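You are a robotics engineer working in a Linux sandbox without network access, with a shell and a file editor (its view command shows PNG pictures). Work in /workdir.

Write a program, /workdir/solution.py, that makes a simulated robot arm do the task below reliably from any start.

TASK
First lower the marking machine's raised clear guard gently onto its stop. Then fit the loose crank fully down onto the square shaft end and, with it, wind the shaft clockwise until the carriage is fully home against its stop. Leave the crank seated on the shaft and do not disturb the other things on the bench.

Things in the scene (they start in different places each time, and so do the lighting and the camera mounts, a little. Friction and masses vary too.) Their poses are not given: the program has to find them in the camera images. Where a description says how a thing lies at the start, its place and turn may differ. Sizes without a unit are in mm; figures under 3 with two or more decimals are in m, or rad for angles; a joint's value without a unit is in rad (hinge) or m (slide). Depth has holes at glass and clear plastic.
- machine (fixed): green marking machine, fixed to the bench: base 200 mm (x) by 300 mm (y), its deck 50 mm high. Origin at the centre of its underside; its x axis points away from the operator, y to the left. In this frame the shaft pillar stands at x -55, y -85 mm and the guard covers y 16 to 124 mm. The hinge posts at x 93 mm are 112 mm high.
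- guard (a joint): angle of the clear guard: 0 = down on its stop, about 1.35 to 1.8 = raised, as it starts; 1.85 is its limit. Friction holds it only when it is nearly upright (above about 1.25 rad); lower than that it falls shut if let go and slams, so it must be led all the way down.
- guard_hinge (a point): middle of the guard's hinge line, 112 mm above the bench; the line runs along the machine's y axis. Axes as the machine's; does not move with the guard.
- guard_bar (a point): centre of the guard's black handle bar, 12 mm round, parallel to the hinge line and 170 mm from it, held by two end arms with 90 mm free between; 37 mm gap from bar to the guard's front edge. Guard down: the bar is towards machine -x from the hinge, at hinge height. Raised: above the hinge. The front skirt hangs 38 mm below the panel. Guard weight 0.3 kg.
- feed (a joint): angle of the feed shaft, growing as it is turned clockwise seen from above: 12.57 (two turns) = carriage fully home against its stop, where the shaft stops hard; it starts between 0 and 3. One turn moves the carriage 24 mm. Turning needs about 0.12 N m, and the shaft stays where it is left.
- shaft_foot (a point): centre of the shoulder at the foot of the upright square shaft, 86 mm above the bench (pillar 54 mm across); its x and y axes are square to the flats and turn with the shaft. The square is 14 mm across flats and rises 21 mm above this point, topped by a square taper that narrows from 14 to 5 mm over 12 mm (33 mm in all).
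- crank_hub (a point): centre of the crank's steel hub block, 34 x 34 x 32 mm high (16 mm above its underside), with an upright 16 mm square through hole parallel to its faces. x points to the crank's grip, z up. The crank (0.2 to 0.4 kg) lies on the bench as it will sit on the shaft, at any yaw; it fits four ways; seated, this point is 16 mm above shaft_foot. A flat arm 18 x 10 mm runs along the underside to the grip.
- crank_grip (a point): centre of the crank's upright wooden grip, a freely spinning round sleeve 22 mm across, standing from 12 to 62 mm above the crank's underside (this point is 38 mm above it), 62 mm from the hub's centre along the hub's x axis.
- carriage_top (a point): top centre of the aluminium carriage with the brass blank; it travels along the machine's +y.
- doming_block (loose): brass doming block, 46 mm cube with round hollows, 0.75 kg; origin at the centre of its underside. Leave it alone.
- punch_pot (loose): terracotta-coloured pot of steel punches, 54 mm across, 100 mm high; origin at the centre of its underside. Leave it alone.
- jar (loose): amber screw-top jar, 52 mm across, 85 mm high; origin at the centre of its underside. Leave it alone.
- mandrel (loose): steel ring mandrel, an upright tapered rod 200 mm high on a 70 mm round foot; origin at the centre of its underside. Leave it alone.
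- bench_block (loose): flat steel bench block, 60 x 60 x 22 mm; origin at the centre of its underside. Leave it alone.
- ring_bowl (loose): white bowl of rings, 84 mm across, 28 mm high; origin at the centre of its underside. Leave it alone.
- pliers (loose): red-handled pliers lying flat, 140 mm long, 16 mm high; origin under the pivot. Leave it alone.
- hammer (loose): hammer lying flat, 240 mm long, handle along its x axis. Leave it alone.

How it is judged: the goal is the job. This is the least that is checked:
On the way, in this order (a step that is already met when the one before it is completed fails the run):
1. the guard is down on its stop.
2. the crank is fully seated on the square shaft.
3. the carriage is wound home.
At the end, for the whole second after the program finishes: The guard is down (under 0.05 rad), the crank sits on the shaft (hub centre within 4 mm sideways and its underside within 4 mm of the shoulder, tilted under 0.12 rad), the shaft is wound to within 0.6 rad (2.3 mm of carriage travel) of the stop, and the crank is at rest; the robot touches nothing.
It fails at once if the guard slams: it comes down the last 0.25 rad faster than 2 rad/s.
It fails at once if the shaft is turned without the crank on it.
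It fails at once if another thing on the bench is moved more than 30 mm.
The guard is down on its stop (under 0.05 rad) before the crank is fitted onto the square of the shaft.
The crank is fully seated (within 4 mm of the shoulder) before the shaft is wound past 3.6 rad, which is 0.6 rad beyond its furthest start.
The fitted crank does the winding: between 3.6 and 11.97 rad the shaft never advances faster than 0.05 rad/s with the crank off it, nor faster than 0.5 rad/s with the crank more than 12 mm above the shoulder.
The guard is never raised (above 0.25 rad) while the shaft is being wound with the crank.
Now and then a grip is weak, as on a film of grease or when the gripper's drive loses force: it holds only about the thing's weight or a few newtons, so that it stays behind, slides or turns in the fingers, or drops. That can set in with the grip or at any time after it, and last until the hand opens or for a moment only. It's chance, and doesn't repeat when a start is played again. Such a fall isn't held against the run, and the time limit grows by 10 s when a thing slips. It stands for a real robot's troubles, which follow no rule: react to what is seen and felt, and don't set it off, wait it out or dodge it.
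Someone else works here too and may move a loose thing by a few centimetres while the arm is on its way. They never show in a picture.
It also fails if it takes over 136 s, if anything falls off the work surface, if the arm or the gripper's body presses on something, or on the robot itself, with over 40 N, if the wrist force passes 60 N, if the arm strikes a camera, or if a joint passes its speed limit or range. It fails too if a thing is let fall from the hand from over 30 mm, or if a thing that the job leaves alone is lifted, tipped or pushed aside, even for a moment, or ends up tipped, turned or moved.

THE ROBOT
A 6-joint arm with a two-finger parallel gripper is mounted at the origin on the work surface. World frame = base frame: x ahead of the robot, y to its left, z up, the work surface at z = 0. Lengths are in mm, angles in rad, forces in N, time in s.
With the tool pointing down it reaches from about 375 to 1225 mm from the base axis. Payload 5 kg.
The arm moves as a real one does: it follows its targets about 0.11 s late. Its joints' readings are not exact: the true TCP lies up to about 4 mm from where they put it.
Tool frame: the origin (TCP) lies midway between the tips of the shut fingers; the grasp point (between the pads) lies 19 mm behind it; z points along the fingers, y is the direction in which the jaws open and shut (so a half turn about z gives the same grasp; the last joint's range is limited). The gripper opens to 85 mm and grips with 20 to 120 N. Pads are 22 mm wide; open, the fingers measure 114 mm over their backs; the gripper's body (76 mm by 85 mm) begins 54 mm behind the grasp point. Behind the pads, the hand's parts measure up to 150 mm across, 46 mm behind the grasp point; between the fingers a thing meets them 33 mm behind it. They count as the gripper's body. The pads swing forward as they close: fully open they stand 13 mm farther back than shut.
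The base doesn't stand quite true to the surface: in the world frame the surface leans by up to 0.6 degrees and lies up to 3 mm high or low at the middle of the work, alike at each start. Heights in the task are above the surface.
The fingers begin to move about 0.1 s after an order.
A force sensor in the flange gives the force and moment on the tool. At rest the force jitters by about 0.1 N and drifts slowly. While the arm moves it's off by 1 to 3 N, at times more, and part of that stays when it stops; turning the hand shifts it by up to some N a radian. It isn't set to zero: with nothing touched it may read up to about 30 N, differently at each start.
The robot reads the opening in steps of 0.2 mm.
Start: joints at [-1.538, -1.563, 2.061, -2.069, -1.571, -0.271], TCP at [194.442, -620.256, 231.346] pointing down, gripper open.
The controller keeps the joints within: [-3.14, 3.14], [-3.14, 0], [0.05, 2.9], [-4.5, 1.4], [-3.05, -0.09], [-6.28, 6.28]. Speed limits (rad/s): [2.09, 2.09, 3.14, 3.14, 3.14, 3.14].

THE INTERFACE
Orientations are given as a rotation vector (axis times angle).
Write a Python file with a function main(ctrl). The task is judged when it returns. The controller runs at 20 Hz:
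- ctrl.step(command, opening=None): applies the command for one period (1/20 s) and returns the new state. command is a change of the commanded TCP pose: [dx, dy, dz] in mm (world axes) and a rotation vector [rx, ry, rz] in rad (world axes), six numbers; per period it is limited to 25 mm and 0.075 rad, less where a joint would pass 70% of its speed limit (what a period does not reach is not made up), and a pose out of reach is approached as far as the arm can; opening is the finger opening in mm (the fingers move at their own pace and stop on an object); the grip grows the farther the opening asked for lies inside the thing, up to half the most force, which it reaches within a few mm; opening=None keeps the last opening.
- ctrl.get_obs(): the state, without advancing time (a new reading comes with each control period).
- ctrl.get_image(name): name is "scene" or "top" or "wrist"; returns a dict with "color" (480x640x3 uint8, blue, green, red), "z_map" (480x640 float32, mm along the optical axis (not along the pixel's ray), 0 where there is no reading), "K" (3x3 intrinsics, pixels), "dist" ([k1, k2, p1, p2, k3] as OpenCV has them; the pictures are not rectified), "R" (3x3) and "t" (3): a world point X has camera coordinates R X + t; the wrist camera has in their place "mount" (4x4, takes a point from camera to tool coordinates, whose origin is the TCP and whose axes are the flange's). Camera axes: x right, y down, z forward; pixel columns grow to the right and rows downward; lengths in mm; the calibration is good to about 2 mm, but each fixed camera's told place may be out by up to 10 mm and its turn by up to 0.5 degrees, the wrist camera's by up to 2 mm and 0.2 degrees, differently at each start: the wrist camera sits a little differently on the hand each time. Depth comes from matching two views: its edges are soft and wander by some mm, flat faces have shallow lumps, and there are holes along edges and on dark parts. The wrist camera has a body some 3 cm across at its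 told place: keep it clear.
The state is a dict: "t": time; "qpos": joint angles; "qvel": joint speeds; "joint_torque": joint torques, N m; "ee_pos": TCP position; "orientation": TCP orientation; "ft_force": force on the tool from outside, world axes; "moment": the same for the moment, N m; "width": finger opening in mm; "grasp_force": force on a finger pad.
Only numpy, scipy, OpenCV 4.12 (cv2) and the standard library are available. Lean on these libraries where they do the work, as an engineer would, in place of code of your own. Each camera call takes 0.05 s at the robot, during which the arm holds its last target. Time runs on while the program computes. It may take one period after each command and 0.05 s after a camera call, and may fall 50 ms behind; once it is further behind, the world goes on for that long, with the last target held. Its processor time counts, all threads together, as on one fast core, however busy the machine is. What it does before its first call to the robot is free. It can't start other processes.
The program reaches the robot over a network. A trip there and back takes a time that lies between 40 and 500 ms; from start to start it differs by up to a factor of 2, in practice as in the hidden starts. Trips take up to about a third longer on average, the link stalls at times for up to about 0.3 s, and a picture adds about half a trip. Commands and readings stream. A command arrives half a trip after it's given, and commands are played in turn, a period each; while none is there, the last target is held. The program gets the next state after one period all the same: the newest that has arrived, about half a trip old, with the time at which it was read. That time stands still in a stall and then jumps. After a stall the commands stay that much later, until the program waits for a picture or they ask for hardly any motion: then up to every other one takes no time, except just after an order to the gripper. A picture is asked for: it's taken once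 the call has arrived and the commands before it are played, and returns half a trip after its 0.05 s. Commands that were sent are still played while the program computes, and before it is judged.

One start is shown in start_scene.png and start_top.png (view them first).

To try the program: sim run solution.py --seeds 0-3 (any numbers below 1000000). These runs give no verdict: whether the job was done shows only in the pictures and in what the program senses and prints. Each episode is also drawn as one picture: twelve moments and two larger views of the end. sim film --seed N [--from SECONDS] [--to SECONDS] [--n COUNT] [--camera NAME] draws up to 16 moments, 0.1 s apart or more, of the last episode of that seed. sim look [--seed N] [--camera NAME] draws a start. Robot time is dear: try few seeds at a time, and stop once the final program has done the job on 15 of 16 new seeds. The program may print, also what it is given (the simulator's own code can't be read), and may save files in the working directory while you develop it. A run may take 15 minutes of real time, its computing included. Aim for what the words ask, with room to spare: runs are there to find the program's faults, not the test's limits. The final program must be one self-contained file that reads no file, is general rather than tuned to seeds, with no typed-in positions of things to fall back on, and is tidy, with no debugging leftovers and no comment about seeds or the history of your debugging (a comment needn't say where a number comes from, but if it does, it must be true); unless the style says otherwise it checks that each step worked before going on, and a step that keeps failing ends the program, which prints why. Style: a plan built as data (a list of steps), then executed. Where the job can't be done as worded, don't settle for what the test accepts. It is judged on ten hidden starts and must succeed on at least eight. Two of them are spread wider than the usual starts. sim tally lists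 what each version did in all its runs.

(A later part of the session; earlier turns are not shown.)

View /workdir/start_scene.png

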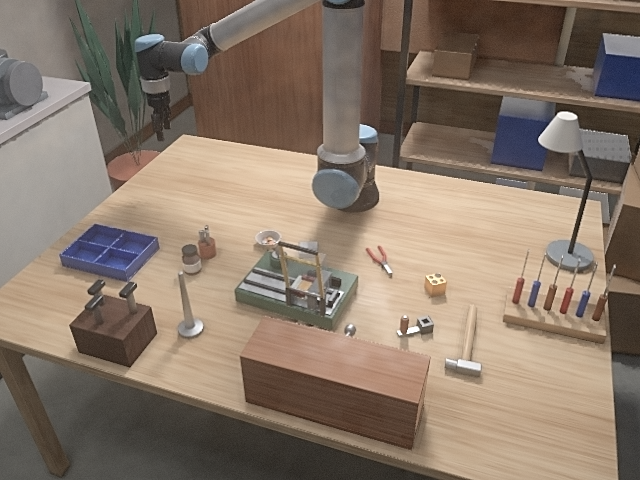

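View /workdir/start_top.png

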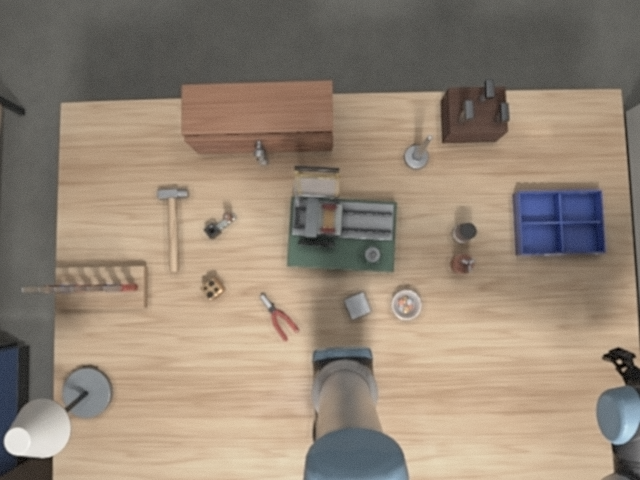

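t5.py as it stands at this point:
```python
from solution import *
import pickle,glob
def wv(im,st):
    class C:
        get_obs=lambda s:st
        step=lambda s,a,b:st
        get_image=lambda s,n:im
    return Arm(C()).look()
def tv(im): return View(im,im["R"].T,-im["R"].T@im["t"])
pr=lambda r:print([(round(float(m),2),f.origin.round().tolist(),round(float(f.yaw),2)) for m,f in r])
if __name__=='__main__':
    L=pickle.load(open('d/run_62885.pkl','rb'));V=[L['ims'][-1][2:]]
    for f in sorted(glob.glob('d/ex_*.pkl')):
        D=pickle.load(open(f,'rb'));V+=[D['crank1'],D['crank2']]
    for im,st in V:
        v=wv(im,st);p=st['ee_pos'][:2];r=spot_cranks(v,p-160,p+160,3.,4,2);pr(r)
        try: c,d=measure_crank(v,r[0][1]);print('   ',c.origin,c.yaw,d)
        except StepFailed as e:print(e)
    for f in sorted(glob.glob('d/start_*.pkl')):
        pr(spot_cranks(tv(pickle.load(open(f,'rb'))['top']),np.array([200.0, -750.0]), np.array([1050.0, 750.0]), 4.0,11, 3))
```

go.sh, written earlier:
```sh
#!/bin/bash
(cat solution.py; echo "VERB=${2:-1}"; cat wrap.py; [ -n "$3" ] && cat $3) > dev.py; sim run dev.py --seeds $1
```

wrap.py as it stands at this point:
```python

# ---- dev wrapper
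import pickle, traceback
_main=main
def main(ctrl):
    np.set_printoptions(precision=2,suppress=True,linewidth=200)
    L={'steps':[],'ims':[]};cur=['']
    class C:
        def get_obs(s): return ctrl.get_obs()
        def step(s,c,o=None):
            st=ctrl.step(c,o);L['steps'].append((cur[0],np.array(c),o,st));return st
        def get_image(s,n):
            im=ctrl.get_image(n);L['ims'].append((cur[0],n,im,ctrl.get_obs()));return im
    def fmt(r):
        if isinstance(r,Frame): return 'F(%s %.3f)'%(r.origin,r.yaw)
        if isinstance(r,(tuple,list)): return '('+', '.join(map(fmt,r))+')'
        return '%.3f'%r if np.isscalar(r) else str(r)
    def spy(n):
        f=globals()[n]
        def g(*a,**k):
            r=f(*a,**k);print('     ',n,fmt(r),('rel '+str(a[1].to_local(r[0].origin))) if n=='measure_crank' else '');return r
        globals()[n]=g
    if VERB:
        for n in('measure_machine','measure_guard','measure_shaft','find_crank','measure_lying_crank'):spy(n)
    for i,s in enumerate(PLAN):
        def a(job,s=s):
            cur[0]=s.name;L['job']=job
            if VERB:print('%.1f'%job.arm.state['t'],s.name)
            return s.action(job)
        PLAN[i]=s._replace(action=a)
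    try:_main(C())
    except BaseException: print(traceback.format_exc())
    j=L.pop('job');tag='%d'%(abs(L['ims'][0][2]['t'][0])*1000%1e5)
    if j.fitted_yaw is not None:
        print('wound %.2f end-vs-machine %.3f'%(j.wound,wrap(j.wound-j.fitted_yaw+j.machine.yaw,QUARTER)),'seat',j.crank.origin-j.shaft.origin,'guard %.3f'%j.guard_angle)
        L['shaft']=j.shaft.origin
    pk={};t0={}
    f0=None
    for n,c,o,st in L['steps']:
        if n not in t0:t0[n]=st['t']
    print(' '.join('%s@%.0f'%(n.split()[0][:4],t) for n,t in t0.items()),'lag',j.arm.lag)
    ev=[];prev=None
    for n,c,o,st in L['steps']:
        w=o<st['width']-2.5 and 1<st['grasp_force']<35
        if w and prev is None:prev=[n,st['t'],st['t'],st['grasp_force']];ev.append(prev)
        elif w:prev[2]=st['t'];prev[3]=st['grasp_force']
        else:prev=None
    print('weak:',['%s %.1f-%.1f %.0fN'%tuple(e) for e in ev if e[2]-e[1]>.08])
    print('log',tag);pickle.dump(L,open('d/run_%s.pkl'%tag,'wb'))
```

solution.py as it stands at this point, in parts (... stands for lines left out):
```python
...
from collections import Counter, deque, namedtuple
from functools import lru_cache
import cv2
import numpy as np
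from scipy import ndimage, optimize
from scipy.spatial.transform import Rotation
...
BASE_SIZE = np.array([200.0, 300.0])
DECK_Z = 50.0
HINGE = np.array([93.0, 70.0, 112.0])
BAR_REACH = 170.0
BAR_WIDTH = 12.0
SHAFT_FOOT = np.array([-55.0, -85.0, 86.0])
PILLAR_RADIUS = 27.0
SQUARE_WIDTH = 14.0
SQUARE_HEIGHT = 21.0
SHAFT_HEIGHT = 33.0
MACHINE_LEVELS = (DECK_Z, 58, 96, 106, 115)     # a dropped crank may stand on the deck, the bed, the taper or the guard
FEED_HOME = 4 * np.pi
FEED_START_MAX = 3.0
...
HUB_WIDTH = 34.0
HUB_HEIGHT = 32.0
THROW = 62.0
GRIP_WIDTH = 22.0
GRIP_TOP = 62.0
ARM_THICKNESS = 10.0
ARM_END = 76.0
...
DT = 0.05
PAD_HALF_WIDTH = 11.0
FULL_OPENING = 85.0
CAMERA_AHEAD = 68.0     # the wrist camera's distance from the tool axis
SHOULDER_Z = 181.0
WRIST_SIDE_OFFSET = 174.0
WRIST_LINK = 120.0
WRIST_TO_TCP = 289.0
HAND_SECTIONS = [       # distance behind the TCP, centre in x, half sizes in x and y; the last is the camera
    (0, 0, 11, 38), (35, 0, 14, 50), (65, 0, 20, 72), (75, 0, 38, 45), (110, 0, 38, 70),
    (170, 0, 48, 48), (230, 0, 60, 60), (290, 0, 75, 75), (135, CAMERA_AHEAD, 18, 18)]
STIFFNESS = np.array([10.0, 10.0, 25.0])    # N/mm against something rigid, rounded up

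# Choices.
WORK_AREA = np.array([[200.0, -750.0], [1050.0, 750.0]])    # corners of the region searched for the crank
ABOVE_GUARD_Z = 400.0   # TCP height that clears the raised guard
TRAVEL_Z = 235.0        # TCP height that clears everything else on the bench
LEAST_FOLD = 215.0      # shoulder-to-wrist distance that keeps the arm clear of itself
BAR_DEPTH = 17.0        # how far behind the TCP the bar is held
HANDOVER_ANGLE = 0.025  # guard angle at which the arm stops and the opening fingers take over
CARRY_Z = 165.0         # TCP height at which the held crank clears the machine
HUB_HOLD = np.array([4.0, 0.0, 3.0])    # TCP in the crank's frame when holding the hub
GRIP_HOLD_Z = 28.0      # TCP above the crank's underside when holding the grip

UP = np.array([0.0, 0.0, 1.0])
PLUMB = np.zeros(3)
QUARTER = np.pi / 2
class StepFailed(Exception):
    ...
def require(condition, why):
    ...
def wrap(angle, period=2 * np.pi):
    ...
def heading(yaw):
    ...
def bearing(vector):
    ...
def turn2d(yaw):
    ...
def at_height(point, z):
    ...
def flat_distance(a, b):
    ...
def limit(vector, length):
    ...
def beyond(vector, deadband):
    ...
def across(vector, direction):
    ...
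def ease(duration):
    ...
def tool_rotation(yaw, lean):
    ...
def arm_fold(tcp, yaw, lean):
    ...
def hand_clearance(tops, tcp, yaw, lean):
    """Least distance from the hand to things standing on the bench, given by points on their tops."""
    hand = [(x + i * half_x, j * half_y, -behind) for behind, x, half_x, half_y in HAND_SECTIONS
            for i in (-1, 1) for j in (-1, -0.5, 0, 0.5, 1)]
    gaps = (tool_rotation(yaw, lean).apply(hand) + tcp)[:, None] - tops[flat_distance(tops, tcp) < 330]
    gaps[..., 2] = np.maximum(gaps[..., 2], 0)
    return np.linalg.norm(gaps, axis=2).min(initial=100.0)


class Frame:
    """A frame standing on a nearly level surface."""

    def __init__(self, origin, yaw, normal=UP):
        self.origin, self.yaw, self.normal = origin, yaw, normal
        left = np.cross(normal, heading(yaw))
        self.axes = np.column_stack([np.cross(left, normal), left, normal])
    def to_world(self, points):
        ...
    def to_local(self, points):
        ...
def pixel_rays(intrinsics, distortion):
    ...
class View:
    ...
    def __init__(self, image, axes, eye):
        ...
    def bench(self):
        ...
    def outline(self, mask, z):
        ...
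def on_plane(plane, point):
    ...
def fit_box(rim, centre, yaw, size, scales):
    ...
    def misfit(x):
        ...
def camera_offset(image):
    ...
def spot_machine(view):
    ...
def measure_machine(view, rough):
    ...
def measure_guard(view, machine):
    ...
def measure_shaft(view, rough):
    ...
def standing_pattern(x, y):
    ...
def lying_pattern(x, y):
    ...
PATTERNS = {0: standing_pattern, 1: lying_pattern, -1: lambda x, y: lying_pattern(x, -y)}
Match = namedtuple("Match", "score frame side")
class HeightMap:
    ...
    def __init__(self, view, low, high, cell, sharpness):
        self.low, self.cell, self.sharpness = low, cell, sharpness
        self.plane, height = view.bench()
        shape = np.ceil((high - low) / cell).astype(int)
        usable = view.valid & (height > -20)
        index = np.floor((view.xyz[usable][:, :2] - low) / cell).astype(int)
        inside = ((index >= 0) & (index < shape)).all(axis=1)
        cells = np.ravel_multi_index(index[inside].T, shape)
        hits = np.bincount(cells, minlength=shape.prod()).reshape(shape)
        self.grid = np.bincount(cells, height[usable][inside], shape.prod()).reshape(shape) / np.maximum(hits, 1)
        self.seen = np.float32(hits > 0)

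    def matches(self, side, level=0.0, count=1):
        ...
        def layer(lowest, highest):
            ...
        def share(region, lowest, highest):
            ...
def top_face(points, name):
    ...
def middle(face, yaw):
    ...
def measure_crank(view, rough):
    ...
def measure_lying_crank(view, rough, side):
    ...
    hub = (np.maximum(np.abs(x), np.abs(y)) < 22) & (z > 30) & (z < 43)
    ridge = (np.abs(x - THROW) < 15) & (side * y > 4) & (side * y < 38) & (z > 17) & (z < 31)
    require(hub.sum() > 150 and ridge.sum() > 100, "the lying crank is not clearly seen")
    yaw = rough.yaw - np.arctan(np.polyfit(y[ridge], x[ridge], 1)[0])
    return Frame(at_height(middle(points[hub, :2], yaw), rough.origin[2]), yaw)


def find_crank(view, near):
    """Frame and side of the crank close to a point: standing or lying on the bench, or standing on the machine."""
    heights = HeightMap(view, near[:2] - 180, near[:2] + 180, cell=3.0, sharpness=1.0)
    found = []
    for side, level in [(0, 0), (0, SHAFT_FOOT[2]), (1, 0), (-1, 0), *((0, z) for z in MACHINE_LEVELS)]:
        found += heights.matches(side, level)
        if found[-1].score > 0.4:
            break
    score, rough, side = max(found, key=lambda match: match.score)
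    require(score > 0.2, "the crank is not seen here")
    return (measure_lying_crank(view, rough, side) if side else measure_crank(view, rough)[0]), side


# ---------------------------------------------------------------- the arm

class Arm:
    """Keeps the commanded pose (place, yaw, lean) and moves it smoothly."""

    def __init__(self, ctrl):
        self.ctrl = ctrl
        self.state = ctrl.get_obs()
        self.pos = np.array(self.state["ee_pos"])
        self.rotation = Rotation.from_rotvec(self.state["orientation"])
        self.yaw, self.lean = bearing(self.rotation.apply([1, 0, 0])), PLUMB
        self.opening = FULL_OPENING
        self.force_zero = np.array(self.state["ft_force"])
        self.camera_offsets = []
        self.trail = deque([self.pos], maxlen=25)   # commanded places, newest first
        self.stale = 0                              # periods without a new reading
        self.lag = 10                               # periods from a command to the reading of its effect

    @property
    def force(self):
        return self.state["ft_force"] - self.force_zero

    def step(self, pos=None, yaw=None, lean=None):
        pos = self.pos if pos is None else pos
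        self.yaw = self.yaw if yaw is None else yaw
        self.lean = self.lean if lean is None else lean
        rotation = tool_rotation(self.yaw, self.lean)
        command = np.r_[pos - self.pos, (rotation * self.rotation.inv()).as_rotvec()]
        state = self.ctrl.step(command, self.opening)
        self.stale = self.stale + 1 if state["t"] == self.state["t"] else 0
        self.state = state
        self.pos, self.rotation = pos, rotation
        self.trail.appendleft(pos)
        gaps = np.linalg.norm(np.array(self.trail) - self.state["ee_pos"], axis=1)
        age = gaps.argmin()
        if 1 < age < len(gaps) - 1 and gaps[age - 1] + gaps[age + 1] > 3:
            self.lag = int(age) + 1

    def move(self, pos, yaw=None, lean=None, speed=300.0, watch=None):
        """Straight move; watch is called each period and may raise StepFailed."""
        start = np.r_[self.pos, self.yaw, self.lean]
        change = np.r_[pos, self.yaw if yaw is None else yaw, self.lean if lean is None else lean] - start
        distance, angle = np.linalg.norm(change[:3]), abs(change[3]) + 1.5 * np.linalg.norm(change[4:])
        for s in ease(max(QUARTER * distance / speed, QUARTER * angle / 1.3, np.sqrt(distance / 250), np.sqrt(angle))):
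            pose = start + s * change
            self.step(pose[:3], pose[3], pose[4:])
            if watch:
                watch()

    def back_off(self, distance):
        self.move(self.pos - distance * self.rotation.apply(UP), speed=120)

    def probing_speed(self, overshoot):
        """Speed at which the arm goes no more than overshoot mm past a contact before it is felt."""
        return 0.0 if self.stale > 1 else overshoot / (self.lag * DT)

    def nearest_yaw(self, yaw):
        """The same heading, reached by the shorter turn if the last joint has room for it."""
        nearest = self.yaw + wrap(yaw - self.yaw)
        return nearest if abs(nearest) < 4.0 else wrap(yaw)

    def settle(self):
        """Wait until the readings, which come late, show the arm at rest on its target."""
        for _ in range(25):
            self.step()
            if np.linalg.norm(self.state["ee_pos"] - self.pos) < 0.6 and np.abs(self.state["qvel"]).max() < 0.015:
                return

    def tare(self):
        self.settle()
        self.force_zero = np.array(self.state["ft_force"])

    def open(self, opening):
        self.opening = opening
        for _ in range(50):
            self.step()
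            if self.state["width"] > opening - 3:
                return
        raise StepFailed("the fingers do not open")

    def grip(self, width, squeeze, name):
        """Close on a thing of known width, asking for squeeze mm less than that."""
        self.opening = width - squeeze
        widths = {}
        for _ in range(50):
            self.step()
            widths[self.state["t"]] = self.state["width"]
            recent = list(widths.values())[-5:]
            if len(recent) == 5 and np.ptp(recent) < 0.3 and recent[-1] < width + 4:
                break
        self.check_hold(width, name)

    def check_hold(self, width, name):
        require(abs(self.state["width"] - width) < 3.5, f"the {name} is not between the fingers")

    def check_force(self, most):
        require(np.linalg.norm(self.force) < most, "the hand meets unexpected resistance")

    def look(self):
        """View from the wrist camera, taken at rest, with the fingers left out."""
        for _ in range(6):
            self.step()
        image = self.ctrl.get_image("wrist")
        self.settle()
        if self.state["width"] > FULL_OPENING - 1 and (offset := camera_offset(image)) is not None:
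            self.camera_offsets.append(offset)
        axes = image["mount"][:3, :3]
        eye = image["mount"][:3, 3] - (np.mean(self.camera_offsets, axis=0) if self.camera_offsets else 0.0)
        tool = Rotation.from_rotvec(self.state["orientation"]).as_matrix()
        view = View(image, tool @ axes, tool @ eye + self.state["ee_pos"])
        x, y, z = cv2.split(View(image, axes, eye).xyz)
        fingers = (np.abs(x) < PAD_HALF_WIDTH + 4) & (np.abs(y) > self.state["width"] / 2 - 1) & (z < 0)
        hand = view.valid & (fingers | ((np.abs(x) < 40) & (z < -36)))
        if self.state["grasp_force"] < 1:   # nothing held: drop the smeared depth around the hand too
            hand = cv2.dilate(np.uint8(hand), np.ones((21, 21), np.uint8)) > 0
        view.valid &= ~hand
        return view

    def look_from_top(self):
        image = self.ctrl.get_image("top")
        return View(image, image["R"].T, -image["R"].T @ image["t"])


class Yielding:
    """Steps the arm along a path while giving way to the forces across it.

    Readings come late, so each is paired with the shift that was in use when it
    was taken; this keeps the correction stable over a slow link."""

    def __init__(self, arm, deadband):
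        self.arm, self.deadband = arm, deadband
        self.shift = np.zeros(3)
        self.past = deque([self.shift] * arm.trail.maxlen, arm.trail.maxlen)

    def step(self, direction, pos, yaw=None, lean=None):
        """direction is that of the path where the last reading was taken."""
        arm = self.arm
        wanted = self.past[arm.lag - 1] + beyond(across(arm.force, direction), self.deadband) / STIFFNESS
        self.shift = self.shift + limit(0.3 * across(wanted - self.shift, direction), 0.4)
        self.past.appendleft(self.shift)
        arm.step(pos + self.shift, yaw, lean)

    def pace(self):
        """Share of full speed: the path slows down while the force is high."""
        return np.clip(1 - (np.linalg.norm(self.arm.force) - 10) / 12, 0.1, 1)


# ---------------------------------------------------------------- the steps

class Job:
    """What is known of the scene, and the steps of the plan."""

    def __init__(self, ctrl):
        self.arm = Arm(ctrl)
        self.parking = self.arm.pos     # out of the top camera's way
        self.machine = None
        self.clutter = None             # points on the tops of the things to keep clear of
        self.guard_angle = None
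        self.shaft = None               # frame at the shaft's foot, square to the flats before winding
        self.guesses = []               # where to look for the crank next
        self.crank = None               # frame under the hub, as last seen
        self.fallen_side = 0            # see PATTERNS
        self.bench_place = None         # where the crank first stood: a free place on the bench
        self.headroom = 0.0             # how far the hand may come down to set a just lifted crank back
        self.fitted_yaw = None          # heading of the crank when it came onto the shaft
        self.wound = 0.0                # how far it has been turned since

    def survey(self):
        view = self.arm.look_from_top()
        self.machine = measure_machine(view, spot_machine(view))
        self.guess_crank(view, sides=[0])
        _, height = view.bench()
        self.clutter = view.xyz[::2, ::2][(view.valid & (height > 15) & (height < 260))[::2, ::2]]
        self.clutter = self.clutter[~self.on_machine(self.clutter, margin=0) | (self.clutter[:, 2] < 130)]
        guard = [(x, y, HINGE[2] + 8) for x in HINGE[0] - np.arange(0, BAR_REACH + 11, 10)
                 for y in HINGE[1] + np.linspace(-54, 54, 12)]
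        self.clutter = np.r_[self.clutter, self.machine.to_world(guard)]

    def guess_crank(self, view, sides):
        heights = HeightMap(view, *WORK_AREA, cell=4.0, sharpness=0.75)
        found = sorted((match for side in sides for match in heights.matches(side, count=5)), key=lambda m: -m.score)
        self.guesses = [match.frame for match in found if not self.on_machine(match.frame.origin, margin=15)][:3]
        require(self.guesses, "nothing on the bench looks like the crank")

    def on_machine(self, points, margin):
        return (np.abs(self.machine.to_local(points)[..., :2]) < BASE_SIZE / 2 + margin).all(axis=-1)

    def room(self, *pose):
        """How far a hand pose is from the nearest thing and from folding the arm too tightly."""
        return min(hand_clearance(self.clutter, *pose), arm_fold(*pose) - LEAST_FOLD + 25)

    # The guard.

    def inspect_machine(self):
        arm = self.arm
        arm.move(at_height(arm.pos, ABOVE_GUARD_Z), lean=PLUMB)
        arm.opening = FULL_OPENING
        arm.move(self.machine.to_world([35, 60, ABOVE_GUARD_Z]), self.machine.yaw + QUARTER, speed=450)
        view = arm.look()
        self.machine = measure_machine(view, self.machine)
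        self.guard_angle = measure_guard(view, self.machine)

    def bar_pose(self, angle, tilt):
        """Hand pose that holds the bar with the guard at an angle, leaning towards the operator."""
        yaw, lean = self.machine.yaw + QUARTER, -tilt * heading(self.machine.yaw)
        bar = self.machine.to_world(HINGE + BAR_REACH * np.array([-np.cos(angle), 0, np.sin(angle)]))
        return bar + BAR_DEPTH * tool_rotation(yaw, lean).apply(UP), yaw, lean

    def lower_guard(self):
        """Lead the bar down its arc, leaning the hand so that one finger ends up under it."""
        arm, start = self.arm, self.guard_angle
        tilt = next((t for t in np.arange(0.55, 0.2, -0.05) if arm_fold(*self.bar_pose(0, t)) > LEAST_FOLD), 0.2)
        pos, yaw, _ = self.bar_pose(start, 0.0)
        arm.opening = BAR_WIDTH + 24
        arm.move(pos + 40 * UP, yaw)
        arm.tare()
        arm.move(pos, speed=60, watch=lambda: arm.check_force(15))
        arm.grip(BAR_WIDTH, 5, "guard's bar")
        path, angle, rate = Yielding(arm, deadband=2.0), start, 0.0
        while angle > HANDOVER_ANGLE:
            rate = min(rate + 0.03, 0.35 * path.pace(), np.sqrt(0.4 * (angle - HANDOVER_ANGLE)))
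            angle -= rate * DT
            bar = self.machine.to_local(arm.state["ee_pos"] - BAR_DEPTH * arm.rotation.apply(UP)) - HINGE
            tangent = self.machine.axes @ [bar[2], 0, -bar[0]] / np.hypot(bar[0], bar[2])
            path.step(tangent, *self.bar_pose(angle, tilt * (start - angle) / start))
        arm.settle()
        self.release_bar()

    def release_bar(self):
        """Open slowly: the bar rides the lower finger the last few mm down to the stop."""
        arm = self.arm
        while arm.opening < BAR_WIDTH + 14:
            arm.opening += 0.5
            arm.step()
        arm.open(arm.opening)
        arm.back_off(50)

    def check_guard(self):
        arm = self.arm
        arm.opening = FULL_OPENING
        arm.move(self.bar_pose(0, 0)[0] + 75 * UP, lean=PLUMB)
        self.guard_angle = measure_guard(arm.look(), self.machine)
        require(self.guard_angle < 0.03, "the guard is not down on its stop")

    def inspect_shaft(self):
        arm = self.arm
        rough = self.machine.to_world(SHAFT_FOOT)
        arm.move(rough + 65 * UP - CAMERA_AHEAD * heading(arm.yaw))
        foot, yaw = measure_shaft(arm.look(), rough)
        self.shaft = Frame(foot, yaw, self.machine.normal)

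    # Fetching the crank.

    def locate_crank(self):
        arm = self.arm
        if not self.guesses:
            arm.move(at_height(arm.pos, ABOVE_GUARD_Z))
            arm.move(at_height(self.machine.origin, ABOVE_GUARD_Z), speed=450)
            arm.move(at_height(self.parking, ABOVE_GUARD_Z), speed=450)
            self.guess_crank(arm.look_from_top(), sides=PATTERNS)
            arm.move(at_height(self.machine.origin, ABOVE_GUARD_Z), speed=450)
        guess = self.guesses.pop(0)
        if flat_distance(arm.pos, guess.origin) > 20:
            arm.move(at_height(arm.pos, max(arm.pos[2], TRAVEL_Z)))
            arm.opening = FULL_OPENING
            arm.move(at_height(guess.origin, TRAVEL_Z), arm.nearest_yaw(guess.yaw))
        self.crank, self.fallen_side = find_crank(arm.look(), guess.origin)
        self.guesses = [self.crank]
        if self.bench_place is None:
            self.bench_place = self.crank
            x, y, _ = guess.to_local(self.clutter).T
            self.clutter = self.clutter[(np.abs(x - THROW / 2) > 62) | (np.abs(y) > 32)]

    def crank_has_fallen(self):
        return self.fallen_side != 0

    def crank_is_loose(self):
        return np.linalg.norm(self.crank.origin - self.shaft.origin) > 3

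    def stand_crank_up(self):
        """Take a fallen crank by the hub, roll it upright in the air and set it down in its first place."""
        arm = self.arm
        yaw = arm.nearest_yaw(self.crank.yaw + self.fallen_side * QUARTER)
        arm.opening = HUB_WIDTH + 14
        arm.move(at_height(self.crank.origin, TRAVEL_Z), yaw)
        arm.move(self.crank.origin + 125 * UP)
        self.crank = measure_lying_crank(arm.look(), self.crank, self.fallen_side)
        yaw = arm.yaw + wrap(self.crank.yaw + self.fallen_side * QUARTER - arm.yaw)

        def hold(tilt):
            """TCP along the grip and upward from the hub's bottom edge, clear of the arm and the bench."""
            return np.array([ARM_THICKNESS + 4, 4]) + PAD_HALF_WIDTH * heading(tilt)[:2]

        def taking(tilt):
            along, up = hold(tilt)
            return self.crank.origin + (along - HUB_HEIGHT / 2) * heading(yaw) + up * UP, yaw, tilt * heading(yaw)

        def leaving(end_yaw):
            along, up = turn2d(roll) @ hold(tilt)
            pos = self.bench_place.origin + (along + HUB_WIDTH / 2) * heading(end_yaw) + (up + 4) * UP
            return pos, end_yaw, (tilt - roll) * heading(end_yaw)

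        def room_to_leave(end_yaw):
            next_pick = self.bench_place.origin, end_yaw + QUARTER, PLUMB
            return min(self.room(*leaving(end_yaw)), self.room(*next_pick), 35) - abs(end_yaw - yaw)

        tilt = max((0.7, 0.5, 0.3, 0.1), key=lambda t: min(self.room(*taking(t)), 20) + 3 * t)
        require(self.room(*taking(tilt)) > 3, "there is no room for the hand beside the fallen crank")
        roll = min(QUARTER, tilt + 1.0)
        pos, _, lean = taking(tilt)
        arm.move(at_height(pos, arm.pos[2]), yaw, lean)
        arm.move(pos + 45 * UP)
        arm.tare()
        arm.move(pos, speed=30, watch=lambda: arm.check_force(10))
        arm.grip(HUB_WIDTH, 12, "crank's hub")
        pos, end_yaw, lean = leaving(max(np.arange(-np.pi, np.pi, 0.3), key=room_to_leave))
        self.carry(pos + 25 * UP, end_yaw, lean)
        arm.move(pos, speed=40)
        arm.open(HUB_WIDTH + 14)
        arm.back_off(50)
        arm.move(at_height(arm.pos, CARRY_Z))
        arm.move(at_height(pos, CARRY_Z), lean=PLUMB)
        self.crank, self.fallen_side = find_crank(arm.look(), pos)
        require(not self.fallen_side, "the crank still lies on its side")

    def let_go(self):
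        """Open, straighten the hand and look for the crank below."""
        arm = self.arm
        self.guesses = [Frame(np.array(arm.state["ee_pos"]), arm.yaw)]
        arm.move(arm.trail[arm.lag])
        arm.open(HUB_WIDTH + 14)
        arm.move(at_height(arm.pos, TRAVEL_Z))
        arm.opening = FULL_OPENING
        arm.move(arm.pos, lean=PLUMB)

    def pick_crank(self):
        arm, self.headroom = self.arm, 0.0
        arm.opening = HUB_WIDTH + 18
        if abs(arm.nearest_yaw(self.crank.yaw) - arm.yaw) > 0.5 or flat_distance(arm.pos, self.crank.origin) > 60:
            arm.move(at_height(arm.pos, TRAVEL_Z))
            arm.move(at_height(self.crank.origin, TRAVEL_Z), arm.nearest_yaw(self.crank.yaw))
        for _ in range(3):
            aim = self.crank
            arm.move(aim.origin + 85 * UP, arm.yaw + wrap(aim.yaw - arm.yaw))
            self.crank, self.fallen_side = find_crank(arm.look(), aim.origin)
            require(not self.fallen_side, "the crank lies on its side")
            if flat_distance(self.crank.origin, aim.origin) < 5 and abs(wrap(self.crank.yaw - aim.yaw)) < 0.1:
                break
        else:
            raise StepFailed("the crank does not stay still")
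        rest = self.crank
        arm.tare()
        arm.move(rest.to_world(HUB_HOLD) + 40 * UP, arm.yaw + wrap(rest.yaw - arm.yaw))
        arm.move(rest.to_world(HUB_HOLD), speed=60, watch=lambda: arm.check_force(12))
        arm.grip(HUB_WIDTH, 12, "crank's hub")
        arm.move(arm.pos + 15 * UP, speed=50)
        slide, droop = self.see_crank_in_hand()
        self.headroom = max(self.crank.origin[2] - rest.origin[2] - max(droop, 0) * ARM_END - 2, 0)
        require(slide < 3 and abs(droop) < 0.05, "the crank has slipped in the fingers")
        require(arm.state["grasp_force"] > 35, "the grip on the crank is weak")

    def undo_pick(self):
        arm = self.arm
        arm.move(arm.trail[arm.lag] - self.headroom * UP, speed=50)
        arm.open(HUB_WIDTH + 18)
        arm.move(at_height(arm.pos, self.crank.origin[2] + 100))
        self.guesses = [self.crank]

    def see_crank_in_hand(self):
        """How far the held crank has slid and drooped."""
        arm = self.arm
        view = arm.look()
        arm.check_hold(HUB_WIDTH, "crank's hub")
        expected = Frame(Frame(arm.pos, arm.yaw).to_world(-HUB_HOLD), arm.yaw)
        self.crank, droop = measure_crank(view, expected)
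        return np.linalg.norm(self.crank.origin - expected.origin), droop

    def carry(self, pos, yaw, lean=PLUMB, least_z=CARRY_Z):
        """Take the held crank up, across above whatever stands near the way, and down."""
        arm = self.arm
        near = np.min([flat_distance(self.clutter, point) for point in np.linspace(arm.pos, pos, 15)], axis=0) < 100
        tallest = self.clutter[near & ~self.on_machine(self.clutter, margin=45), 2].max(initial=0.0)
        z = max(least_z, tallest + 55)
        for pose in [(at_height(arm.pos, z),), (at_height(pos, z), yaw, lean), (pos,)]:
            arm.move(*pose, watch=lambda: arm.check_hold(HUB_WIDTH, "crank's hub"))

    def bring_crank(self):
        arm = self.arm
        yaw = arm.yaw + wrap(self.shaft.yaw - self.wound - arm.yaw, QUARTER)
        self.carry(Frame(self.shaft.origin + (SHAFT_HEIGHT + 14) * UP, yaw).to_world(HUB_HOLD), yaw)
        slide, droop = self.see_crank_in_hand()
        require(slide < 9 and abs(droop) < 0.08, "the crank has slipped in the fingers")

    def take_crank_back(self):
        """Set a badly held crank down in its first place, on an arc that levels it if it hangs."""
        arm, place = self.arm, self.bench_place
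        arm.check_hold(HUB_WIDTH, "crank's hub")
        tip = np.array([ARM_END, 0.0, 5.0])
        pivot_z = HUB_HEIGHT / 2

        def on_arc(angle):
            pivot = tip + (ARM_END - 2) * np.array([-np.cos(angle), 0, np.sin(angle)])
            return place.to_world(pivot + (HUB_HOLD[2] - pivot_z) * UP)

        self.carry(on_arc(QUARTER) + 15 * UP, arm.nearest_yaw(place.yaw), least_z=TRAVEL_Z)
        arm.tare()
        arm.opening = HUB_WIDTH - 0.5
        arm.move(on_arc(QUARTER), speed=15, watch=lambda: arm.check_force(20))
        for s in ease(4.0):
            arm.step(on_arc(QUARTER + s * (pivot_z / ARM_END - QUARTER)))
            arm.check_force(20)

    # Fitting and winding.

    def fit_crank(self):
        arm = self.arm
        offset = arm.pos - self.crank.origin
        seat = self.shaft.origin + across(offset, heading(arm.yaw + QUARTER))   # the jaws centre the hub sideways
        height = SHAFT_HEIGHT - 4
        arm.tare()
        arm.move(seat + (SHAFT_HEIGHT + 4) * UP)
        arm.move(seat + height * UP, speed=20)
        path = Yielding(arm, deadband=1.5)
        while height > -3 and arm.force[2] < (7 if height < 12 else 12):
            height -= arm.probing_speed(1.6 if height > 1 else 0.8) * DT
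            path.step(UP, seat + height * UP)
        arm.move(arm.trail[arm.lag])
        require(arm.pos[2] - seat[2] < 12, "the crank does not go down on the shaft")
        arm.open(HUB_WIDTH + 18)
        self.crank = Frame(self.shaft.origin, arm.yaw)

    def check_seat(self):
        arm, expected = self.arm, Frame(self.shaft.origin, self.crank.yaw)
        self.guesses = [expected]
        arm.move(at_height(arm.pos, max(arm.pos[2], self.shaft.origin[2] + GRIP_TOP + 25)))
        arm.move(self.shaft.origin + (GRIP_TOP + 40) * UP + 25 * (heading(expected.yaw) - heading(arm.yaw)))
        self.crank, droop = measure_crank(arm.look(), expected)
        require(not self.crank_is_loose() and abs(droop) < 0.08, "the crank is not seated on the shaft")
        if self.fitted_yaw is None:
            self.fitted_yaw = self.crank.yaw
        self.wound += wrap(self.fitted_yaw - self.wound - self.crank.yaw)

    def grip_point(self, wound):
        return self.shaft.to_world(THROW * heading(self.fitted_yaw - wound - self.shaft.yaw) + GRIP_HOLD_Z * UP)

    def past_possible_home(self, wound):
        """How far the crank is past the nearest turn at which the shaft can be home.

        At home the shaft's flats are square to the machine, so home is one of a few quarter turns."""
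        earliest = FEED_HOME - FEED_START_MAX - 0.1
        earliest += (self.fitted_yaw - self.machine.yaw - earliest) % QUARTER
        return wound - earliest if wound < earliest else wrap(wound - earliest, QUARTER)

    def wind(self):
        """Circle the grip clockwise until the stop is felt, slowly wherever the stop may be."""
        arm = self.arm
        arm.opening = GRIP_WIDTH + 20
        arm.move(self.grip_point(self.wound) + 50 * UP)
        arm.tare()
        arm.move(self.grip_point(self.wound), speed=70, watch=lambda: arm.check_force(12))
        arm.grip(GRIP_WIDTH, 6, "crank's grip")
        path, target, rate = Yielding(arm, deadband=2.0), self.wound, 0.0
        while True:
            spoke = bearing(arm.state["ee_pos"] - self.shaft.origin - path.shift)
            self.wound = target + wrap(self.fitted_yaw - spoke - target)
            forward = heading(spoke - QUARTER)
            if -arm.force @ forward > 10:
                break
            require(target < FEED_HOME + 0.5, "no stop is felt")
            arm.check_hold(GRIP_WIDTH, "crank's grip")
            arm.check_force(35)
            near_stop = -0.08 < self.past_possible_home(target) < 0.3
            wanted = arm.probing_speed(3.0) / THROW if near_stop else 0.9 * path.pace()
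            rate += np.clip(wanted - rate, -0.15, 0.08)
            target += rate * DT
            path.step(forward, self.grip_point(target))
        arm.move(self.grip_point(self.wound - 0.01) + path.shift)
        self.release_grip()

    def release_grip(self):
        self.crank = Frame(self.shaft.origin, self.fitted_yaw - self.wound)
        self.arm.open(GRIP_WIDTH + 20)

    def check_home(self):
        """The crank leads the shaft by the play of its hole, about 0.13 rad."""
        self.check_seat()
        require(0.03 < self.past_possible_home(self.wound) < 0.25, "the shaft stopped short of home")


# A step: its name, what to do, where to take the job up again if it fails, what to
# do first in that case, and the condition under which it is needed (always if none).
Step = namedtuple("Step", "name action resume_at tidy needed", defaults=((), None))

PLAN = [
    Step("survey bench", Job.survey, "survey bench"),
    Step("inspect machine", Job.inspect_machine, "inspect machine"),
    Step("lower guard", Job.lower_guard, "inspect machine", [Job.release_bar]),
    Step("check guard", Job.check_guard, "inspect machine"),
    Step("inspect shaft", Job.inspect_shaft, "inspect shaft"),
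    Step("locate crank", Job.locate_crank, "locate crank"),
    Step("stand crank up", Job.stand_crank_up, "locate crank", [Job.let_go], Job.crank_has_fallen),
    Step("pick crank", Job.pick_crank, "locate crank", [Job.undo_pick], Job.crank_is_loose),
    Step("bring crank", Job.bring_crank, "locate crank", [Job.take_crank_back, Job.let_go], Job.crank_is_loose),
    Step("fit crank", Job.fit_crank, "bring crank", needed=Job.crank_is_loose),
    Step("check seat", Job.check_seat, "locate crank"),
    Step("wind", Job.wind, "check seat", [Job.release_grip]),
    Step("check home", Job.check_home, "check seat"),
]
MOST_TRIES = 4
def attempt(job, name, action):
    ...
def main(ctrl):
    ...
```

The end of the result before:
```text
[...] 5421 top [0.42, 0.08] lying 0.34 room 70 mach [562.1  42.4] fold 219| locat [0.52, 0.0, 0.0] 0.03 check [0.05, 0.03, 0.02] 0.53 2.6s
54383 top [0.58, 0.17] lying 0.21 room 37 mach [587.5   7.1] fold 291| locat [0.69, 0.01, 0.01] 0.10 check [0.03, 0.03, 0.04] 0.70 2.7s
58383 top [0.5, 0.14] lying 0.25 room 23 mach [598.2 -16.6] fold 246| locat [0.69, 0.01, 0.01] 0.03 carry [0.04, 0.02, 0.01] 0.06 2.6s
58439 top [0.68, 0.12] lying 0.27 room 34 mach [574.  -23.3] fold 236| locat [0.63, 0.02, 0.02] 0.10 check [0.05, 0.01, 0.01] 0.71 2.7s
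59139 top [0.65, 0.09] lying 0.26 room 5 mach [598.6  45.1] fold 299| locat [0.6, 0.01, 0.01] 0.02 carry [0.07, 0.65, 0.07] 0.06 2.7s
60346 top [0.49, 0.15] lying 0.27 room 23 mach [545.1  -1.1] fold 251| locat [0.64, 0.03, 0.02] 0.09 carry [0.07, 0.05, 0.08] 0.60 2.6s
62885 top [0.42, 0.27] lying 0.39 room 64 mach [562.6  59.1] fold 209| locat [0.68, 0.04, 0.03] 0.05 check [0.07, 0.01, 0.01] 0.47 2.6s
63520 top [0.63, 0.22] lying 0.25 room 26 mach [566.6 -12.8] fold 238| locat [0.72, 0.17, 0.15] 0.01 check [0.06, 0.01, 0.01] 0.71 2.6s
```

```bash
cd /workdir; cat > t8.py <<'E'
from t5 import *
o=[]
for t in('59139','58383','37700'):
    L=pickle.load(open('d/run_%s.pkl'%t,'rb'));I=[i for i in L['ims'] if i[0][:4] in('loca','pick')]
    v=wv(*I[0][2:]);c=cv2.applyColorMap(np.clip(v.xyz[...,2]*1.8+10,0,255).astype(np.uint8),cv2.COLORMAP_TURBO);c[~v.valid]=0
    o.append(np.hstack([I[0][2]['color'],c,I[-2][2]['color']]))
cv2.imwrite('a.png',cv2.resize(np.vstack(o),None,fx=.8,fy=.8))
E
python3 t8.py
```

View /workdir/a.png

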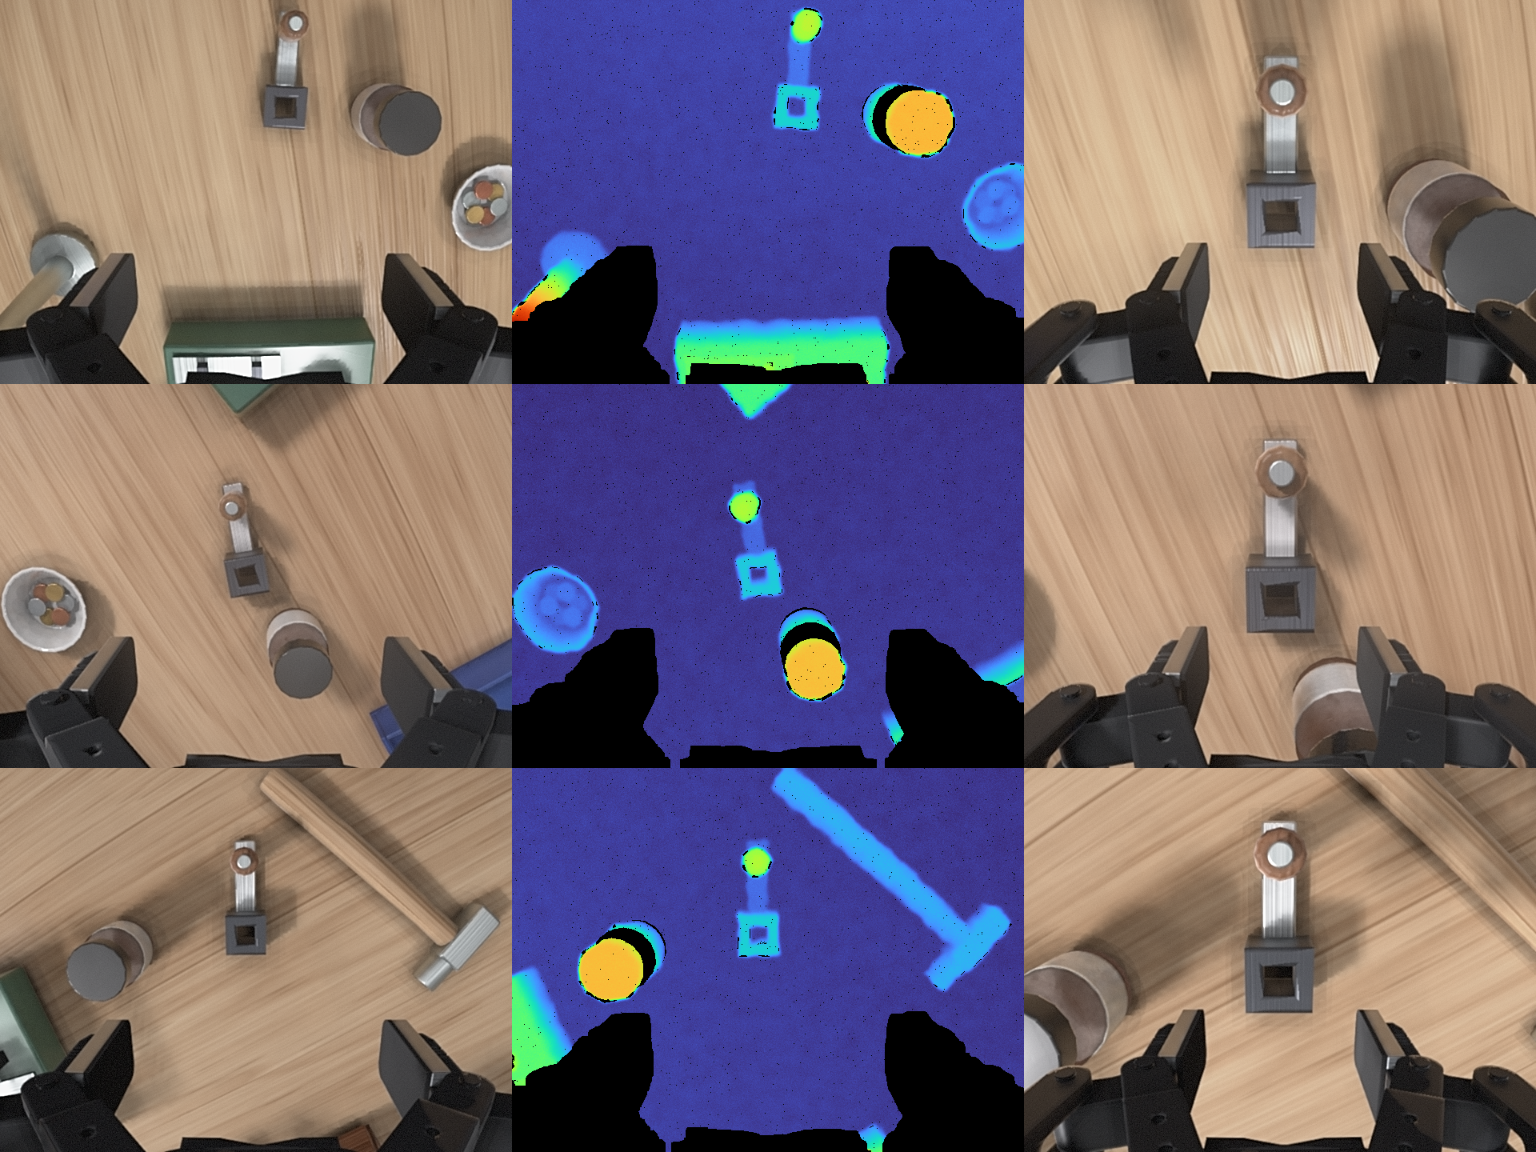

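```bash
cd /workdir; python3 - <<'E'
s=open('solution.py').read()
def between(a,b,new):
    global s
    i=s.index(a);j=s.index(b,i) if b else len(s);s=s[:i]+new+s[j:]
def rep(a,b):
    global s
    assert a in s,a
    s=s.replace(a,b)
rep('''        self.seen = np.float32(hits > 0)
''','''        self.seen, self.solid = np.float32(hits > 0), hits > 4

    def update(self, tops):
        """Points on the tops of things: this map's where it sees, the given ones elsewhere."""
        covered = ndimage.binary_dilation(self.solid, iterations=3)
        stale = ndimage.map_coordinates(covered, ((tops[:, :2] - self.low) / self.cell).T, order=0)
        raised = self.solid & (self.grid > 12) & (self.grid < 205)
        xy = self.low + (np.argwhere(raised) + 0.5) * self.cell
        return np.r_[tops[~stale], np.c_[xy, xy @ self.plane[:2] + self.plane[2] + self.grid[raised]]]
''')
rep('''def find_crank(view, near):''','''def map_around(view, point, cell):
    return HeightMap(view, point[:2] - 180, point[:2] + 180, cell, sharpness=1.0)


def find_crank(view, near):''')
rep("HeightMap(view, near[:2] - 180, near[:2] + 180, cell=3.0, sharpness=1.0)","map_around(view, near, cell=3.0)")
rep('''class Frame:''','''def crank_gap(points, crank):
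    """Level distance of points from a standing crank's outline."""
    x, y, _ = crank.to_local(points).T
    return np.minimum(np.hypot(x, y) - HUB_WIDTH / np.sqrt(2), np.hypot(x - np.clip(x, 0, THROW), y) - (ARM_END - THROW))


def towed(crank, pull):
    """The crank after a short pull on its grip: the hub trails behind."""
    grip = crank.to_world([THROW, 0, 0]) + pull
    yaw = bearing(grip - crank.origin)
    return Frame(grip - THROW * heading(yaw), yaw)


class Frame:''')
rep("tops[flat_distance(tops, tcp) < 330]","tops[flat_distance(tops, tcp) < 125 + 250 * np.linalg.norm(lean)]")
rep("min(initial=100.0)","min(initial=40.0)")
rep("    gaps = (tool_rotation(yaw, lean).apply(hand) + tcp)[:, None] - tops[flat_distance(tops, tcp) < 125 + 250 * np.linalg.norm(lean)]\n","    near = tops[flat_distance(tops, tcp) < 125 + 250 * np.linalg.norm(lean)]\n    gaps = (tool_rotation(yaw, lean).apply(hand) + tcp)[:, None] - near\n")
rep("given by points on their tops.","given by points on their tops; 40 at most.")
between("        self.crank, self.fallen_side = find_crank(arm.look(), guess.origin)","    def crank_has_fallen",'''        self.see_crank(guess.origin)
        self.guesses = [self.crank]
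        self.bench_place = self.bench_place or self.crank

    def see_crank(self, near):
        """Find the crank with the wrist camera and take note of what stands around it."""
        view = self.arm.look()
        self.crank, self.fallen_side = find_crank(view, near)
        tops = map_around(view, self.crank.origin, cell=4.0).update(self.clutter)
        x, y, _ = self.crank.to_local(tops).T
        fallen = (self.fallen_side != 0) & (x > 0) & (x < ARM_END + 8) & (np.abs(self.fallen_side * y - 17) < 41)
        self.clutter = tops[(crank_gap(tops, self.crank) > 6) & ~fallen]

    def room_at_hub(self, crank):
        return hand_clearance(self.clutter, crank.to_world(HUB_HOLD), crank.yaw, PLUMB)

    def crank_is_hemmed_in(self):
        return not self.on_machine(self.crank.origin, margin=0) and self.room_at_hub(self.crank) < LEAST_ROOM

''')
rep("self.crank, self.fallen_side = find_crank(arm.look(), pos)","self.see_crank(pos)")
rep("self.crank, self.fallen_side = find_crank(arm.look(), aim.origin)","self.see_crank(aim.origin)")
rep("        rest = self.crank\n","        rest = self.crank\n        require(not self.crank_is_hemmed_in(), \"there is no room for the hand at the hub\")\n")
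rep("BAR_DEPTH =","LEAST_ROOM = 7.0        # gap to keep between the hand and other things\nBAR_DEPTH =")
rep('''    def pick_crank(self):''','''    def draw_crank_clear(self):
        """Tow the crank by the top of its grip, the shortest way to where the hand fits around the hub."""
        arm = self.arm
        grip = self.crank.to_world([THROW, 0, GRIP_TOP - 20])
        options = []
        for way in self.crank.yaw + np.linspace(-1.8, 1.8, 9):
            crank = self.crank
            for distance in range(10, 101, 10):
                crank = towed(crank, 10 * heading(way))
                if crank_gap(self.clutter, crank).min() < LEAST_ROOM:
                    break
                options.append((min(self.room_at_hub(crank), 20) - distance / 20, grip + distance * heading(way)))
        require(options, "the crank cannot be drawn clear")
        end = max(options, key=lambda option: option[0])[1]

        def room_on_way(yaw):
            return min(hand_clearance(self.clutter, pos, yaw, PLUMB) for pos in np.linspace(grip, end, 4))

        yaw = max(arm.yaw + np.linspace(-QUARTER, QUARTER, 9), key=lambda y: min(room_on_way(y), 20) - abs(y - arm.yaw))
        require(room_on_way(yaw) > LEAST_ROOM, "there is no room for the hand at the grip")
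        arm.opening = GRIP_WIDTH + 20
        arm.move(at_height(grip, arm.pos[2]), yaw)
        arm.move(grip + 45 * UP)
        arm.tare()
        arm.move(grip, speed=60, watch=lambda: arm.check_force(12))
        arm.grip(GRIP_WIDTH, 6, "crank's grip")
        arm.move(end + UP, speed=60, watch=lambda: arm.check_force(25))
        arm.open(GRIP_WIDTH + 20)
        arm.back_off(70)
        self.see_crank(end)
        self.bench_place = self.crank

    def pick_crank(self):''')
rep('''    Step("pick crank"''','''    Step("draw crank clear", Job.draw_crank_clear, "locate crank", [Job.let_go], Job.crank_is_hemmed_in),
    Step("pick crank"''')
rep("""        self.machine = measure_machine(view, self.machine)
""","""        rough, self.machine = self.machine, measure_machine(view, self.machine)
        self.clutter = self.clutter + self.machine.origin - rough.origin
""")
open('solution.py','w').write(s)
s=open('wrap.py').read().replace("            if VERB:print('%.1f'%job.arm.state['t'],s.name)","            if VERB:print('%.1f'%job.arm.state['t'],s.name)\n            if s.name[:4] in('pick','draw'):print(s.name,'room %.0f'%job.room_at_hub(job.crank))")
open('wrap.py','w').write(s)
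E
(cat inj.py; echo "_wrapstep('bring crank',20,34.7,8);del PLAN[-4:]") > i1.py; ./go.sh 13 1 i1.py; cp $(ls -t pics/film_*_13.png | head -1) end.png
```

View /workdir/end.png

```text
seed 13: ran (89.86 s, 16.62 s of it while the program computed)
  peaks (forces smoothed over 0.04 s; joint_speed as a share of its limit): {'wrist_N': 9.61, 'joint_speed': 0.43}; upsets: ['crank was moved 32 mm at 22.5 s']
  printed:
    0.0 survey bench
          measure_machine F([598.59  45.1    6.63] -0.158) 
    0.0 inspect machine
          measure_machine F([592.35  34.66   3.12] -0.145) 
          measure_guard 1.380 
    6.7 lower guard
    18.7 check guard
          measure_guard 0.001 
    20.7 inspect shaft
          measure_shaft ([524.05 -43.3   89.03], 0.149) 
    23.0 locate crank
          find_crank (F([ 520.11 -323.8     3.96] -1.812), 0.000) 
    28.4 draw crank clear
    draw crank clear room 1
          find_crank (F([ 521.03 -355.1     3.38] -1.442), 0.000) 
    37.1 pick crank
    pick crank room 20
          find_crank (F([ 520.69 -354.72    3.4 ] -1.421), 0.000) 
    44.7 bring crank
    46.7 s: bring crank failed: the crank's hub is not between the fingers
    46.7 s: take_crank_back failed: the crank's hub is not between the fingers
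    49.1 locate crank
    50.1 s: locate crank failed: the crank is not seen here
    50.1 locate crank
    68.6 s: locate crank failed: the crank is not seen here
    68.6 locate crank
    75.9 s: locate crank failed: the crank is not seen here
    75.9 locate crank
    85.5 s: locate crank failed: the crank is not seen here
    Stopping: locate crank failed 4 times, for the reasons above.
    insp@2 lowe@7 chec@19 insp@21 loca@23 draw@29 pick@37 brin@45 lag 13
    weak: []
    log 59139
seed 13 drawn, picture: /workdir/pics/film_56_13.png
1 run
```

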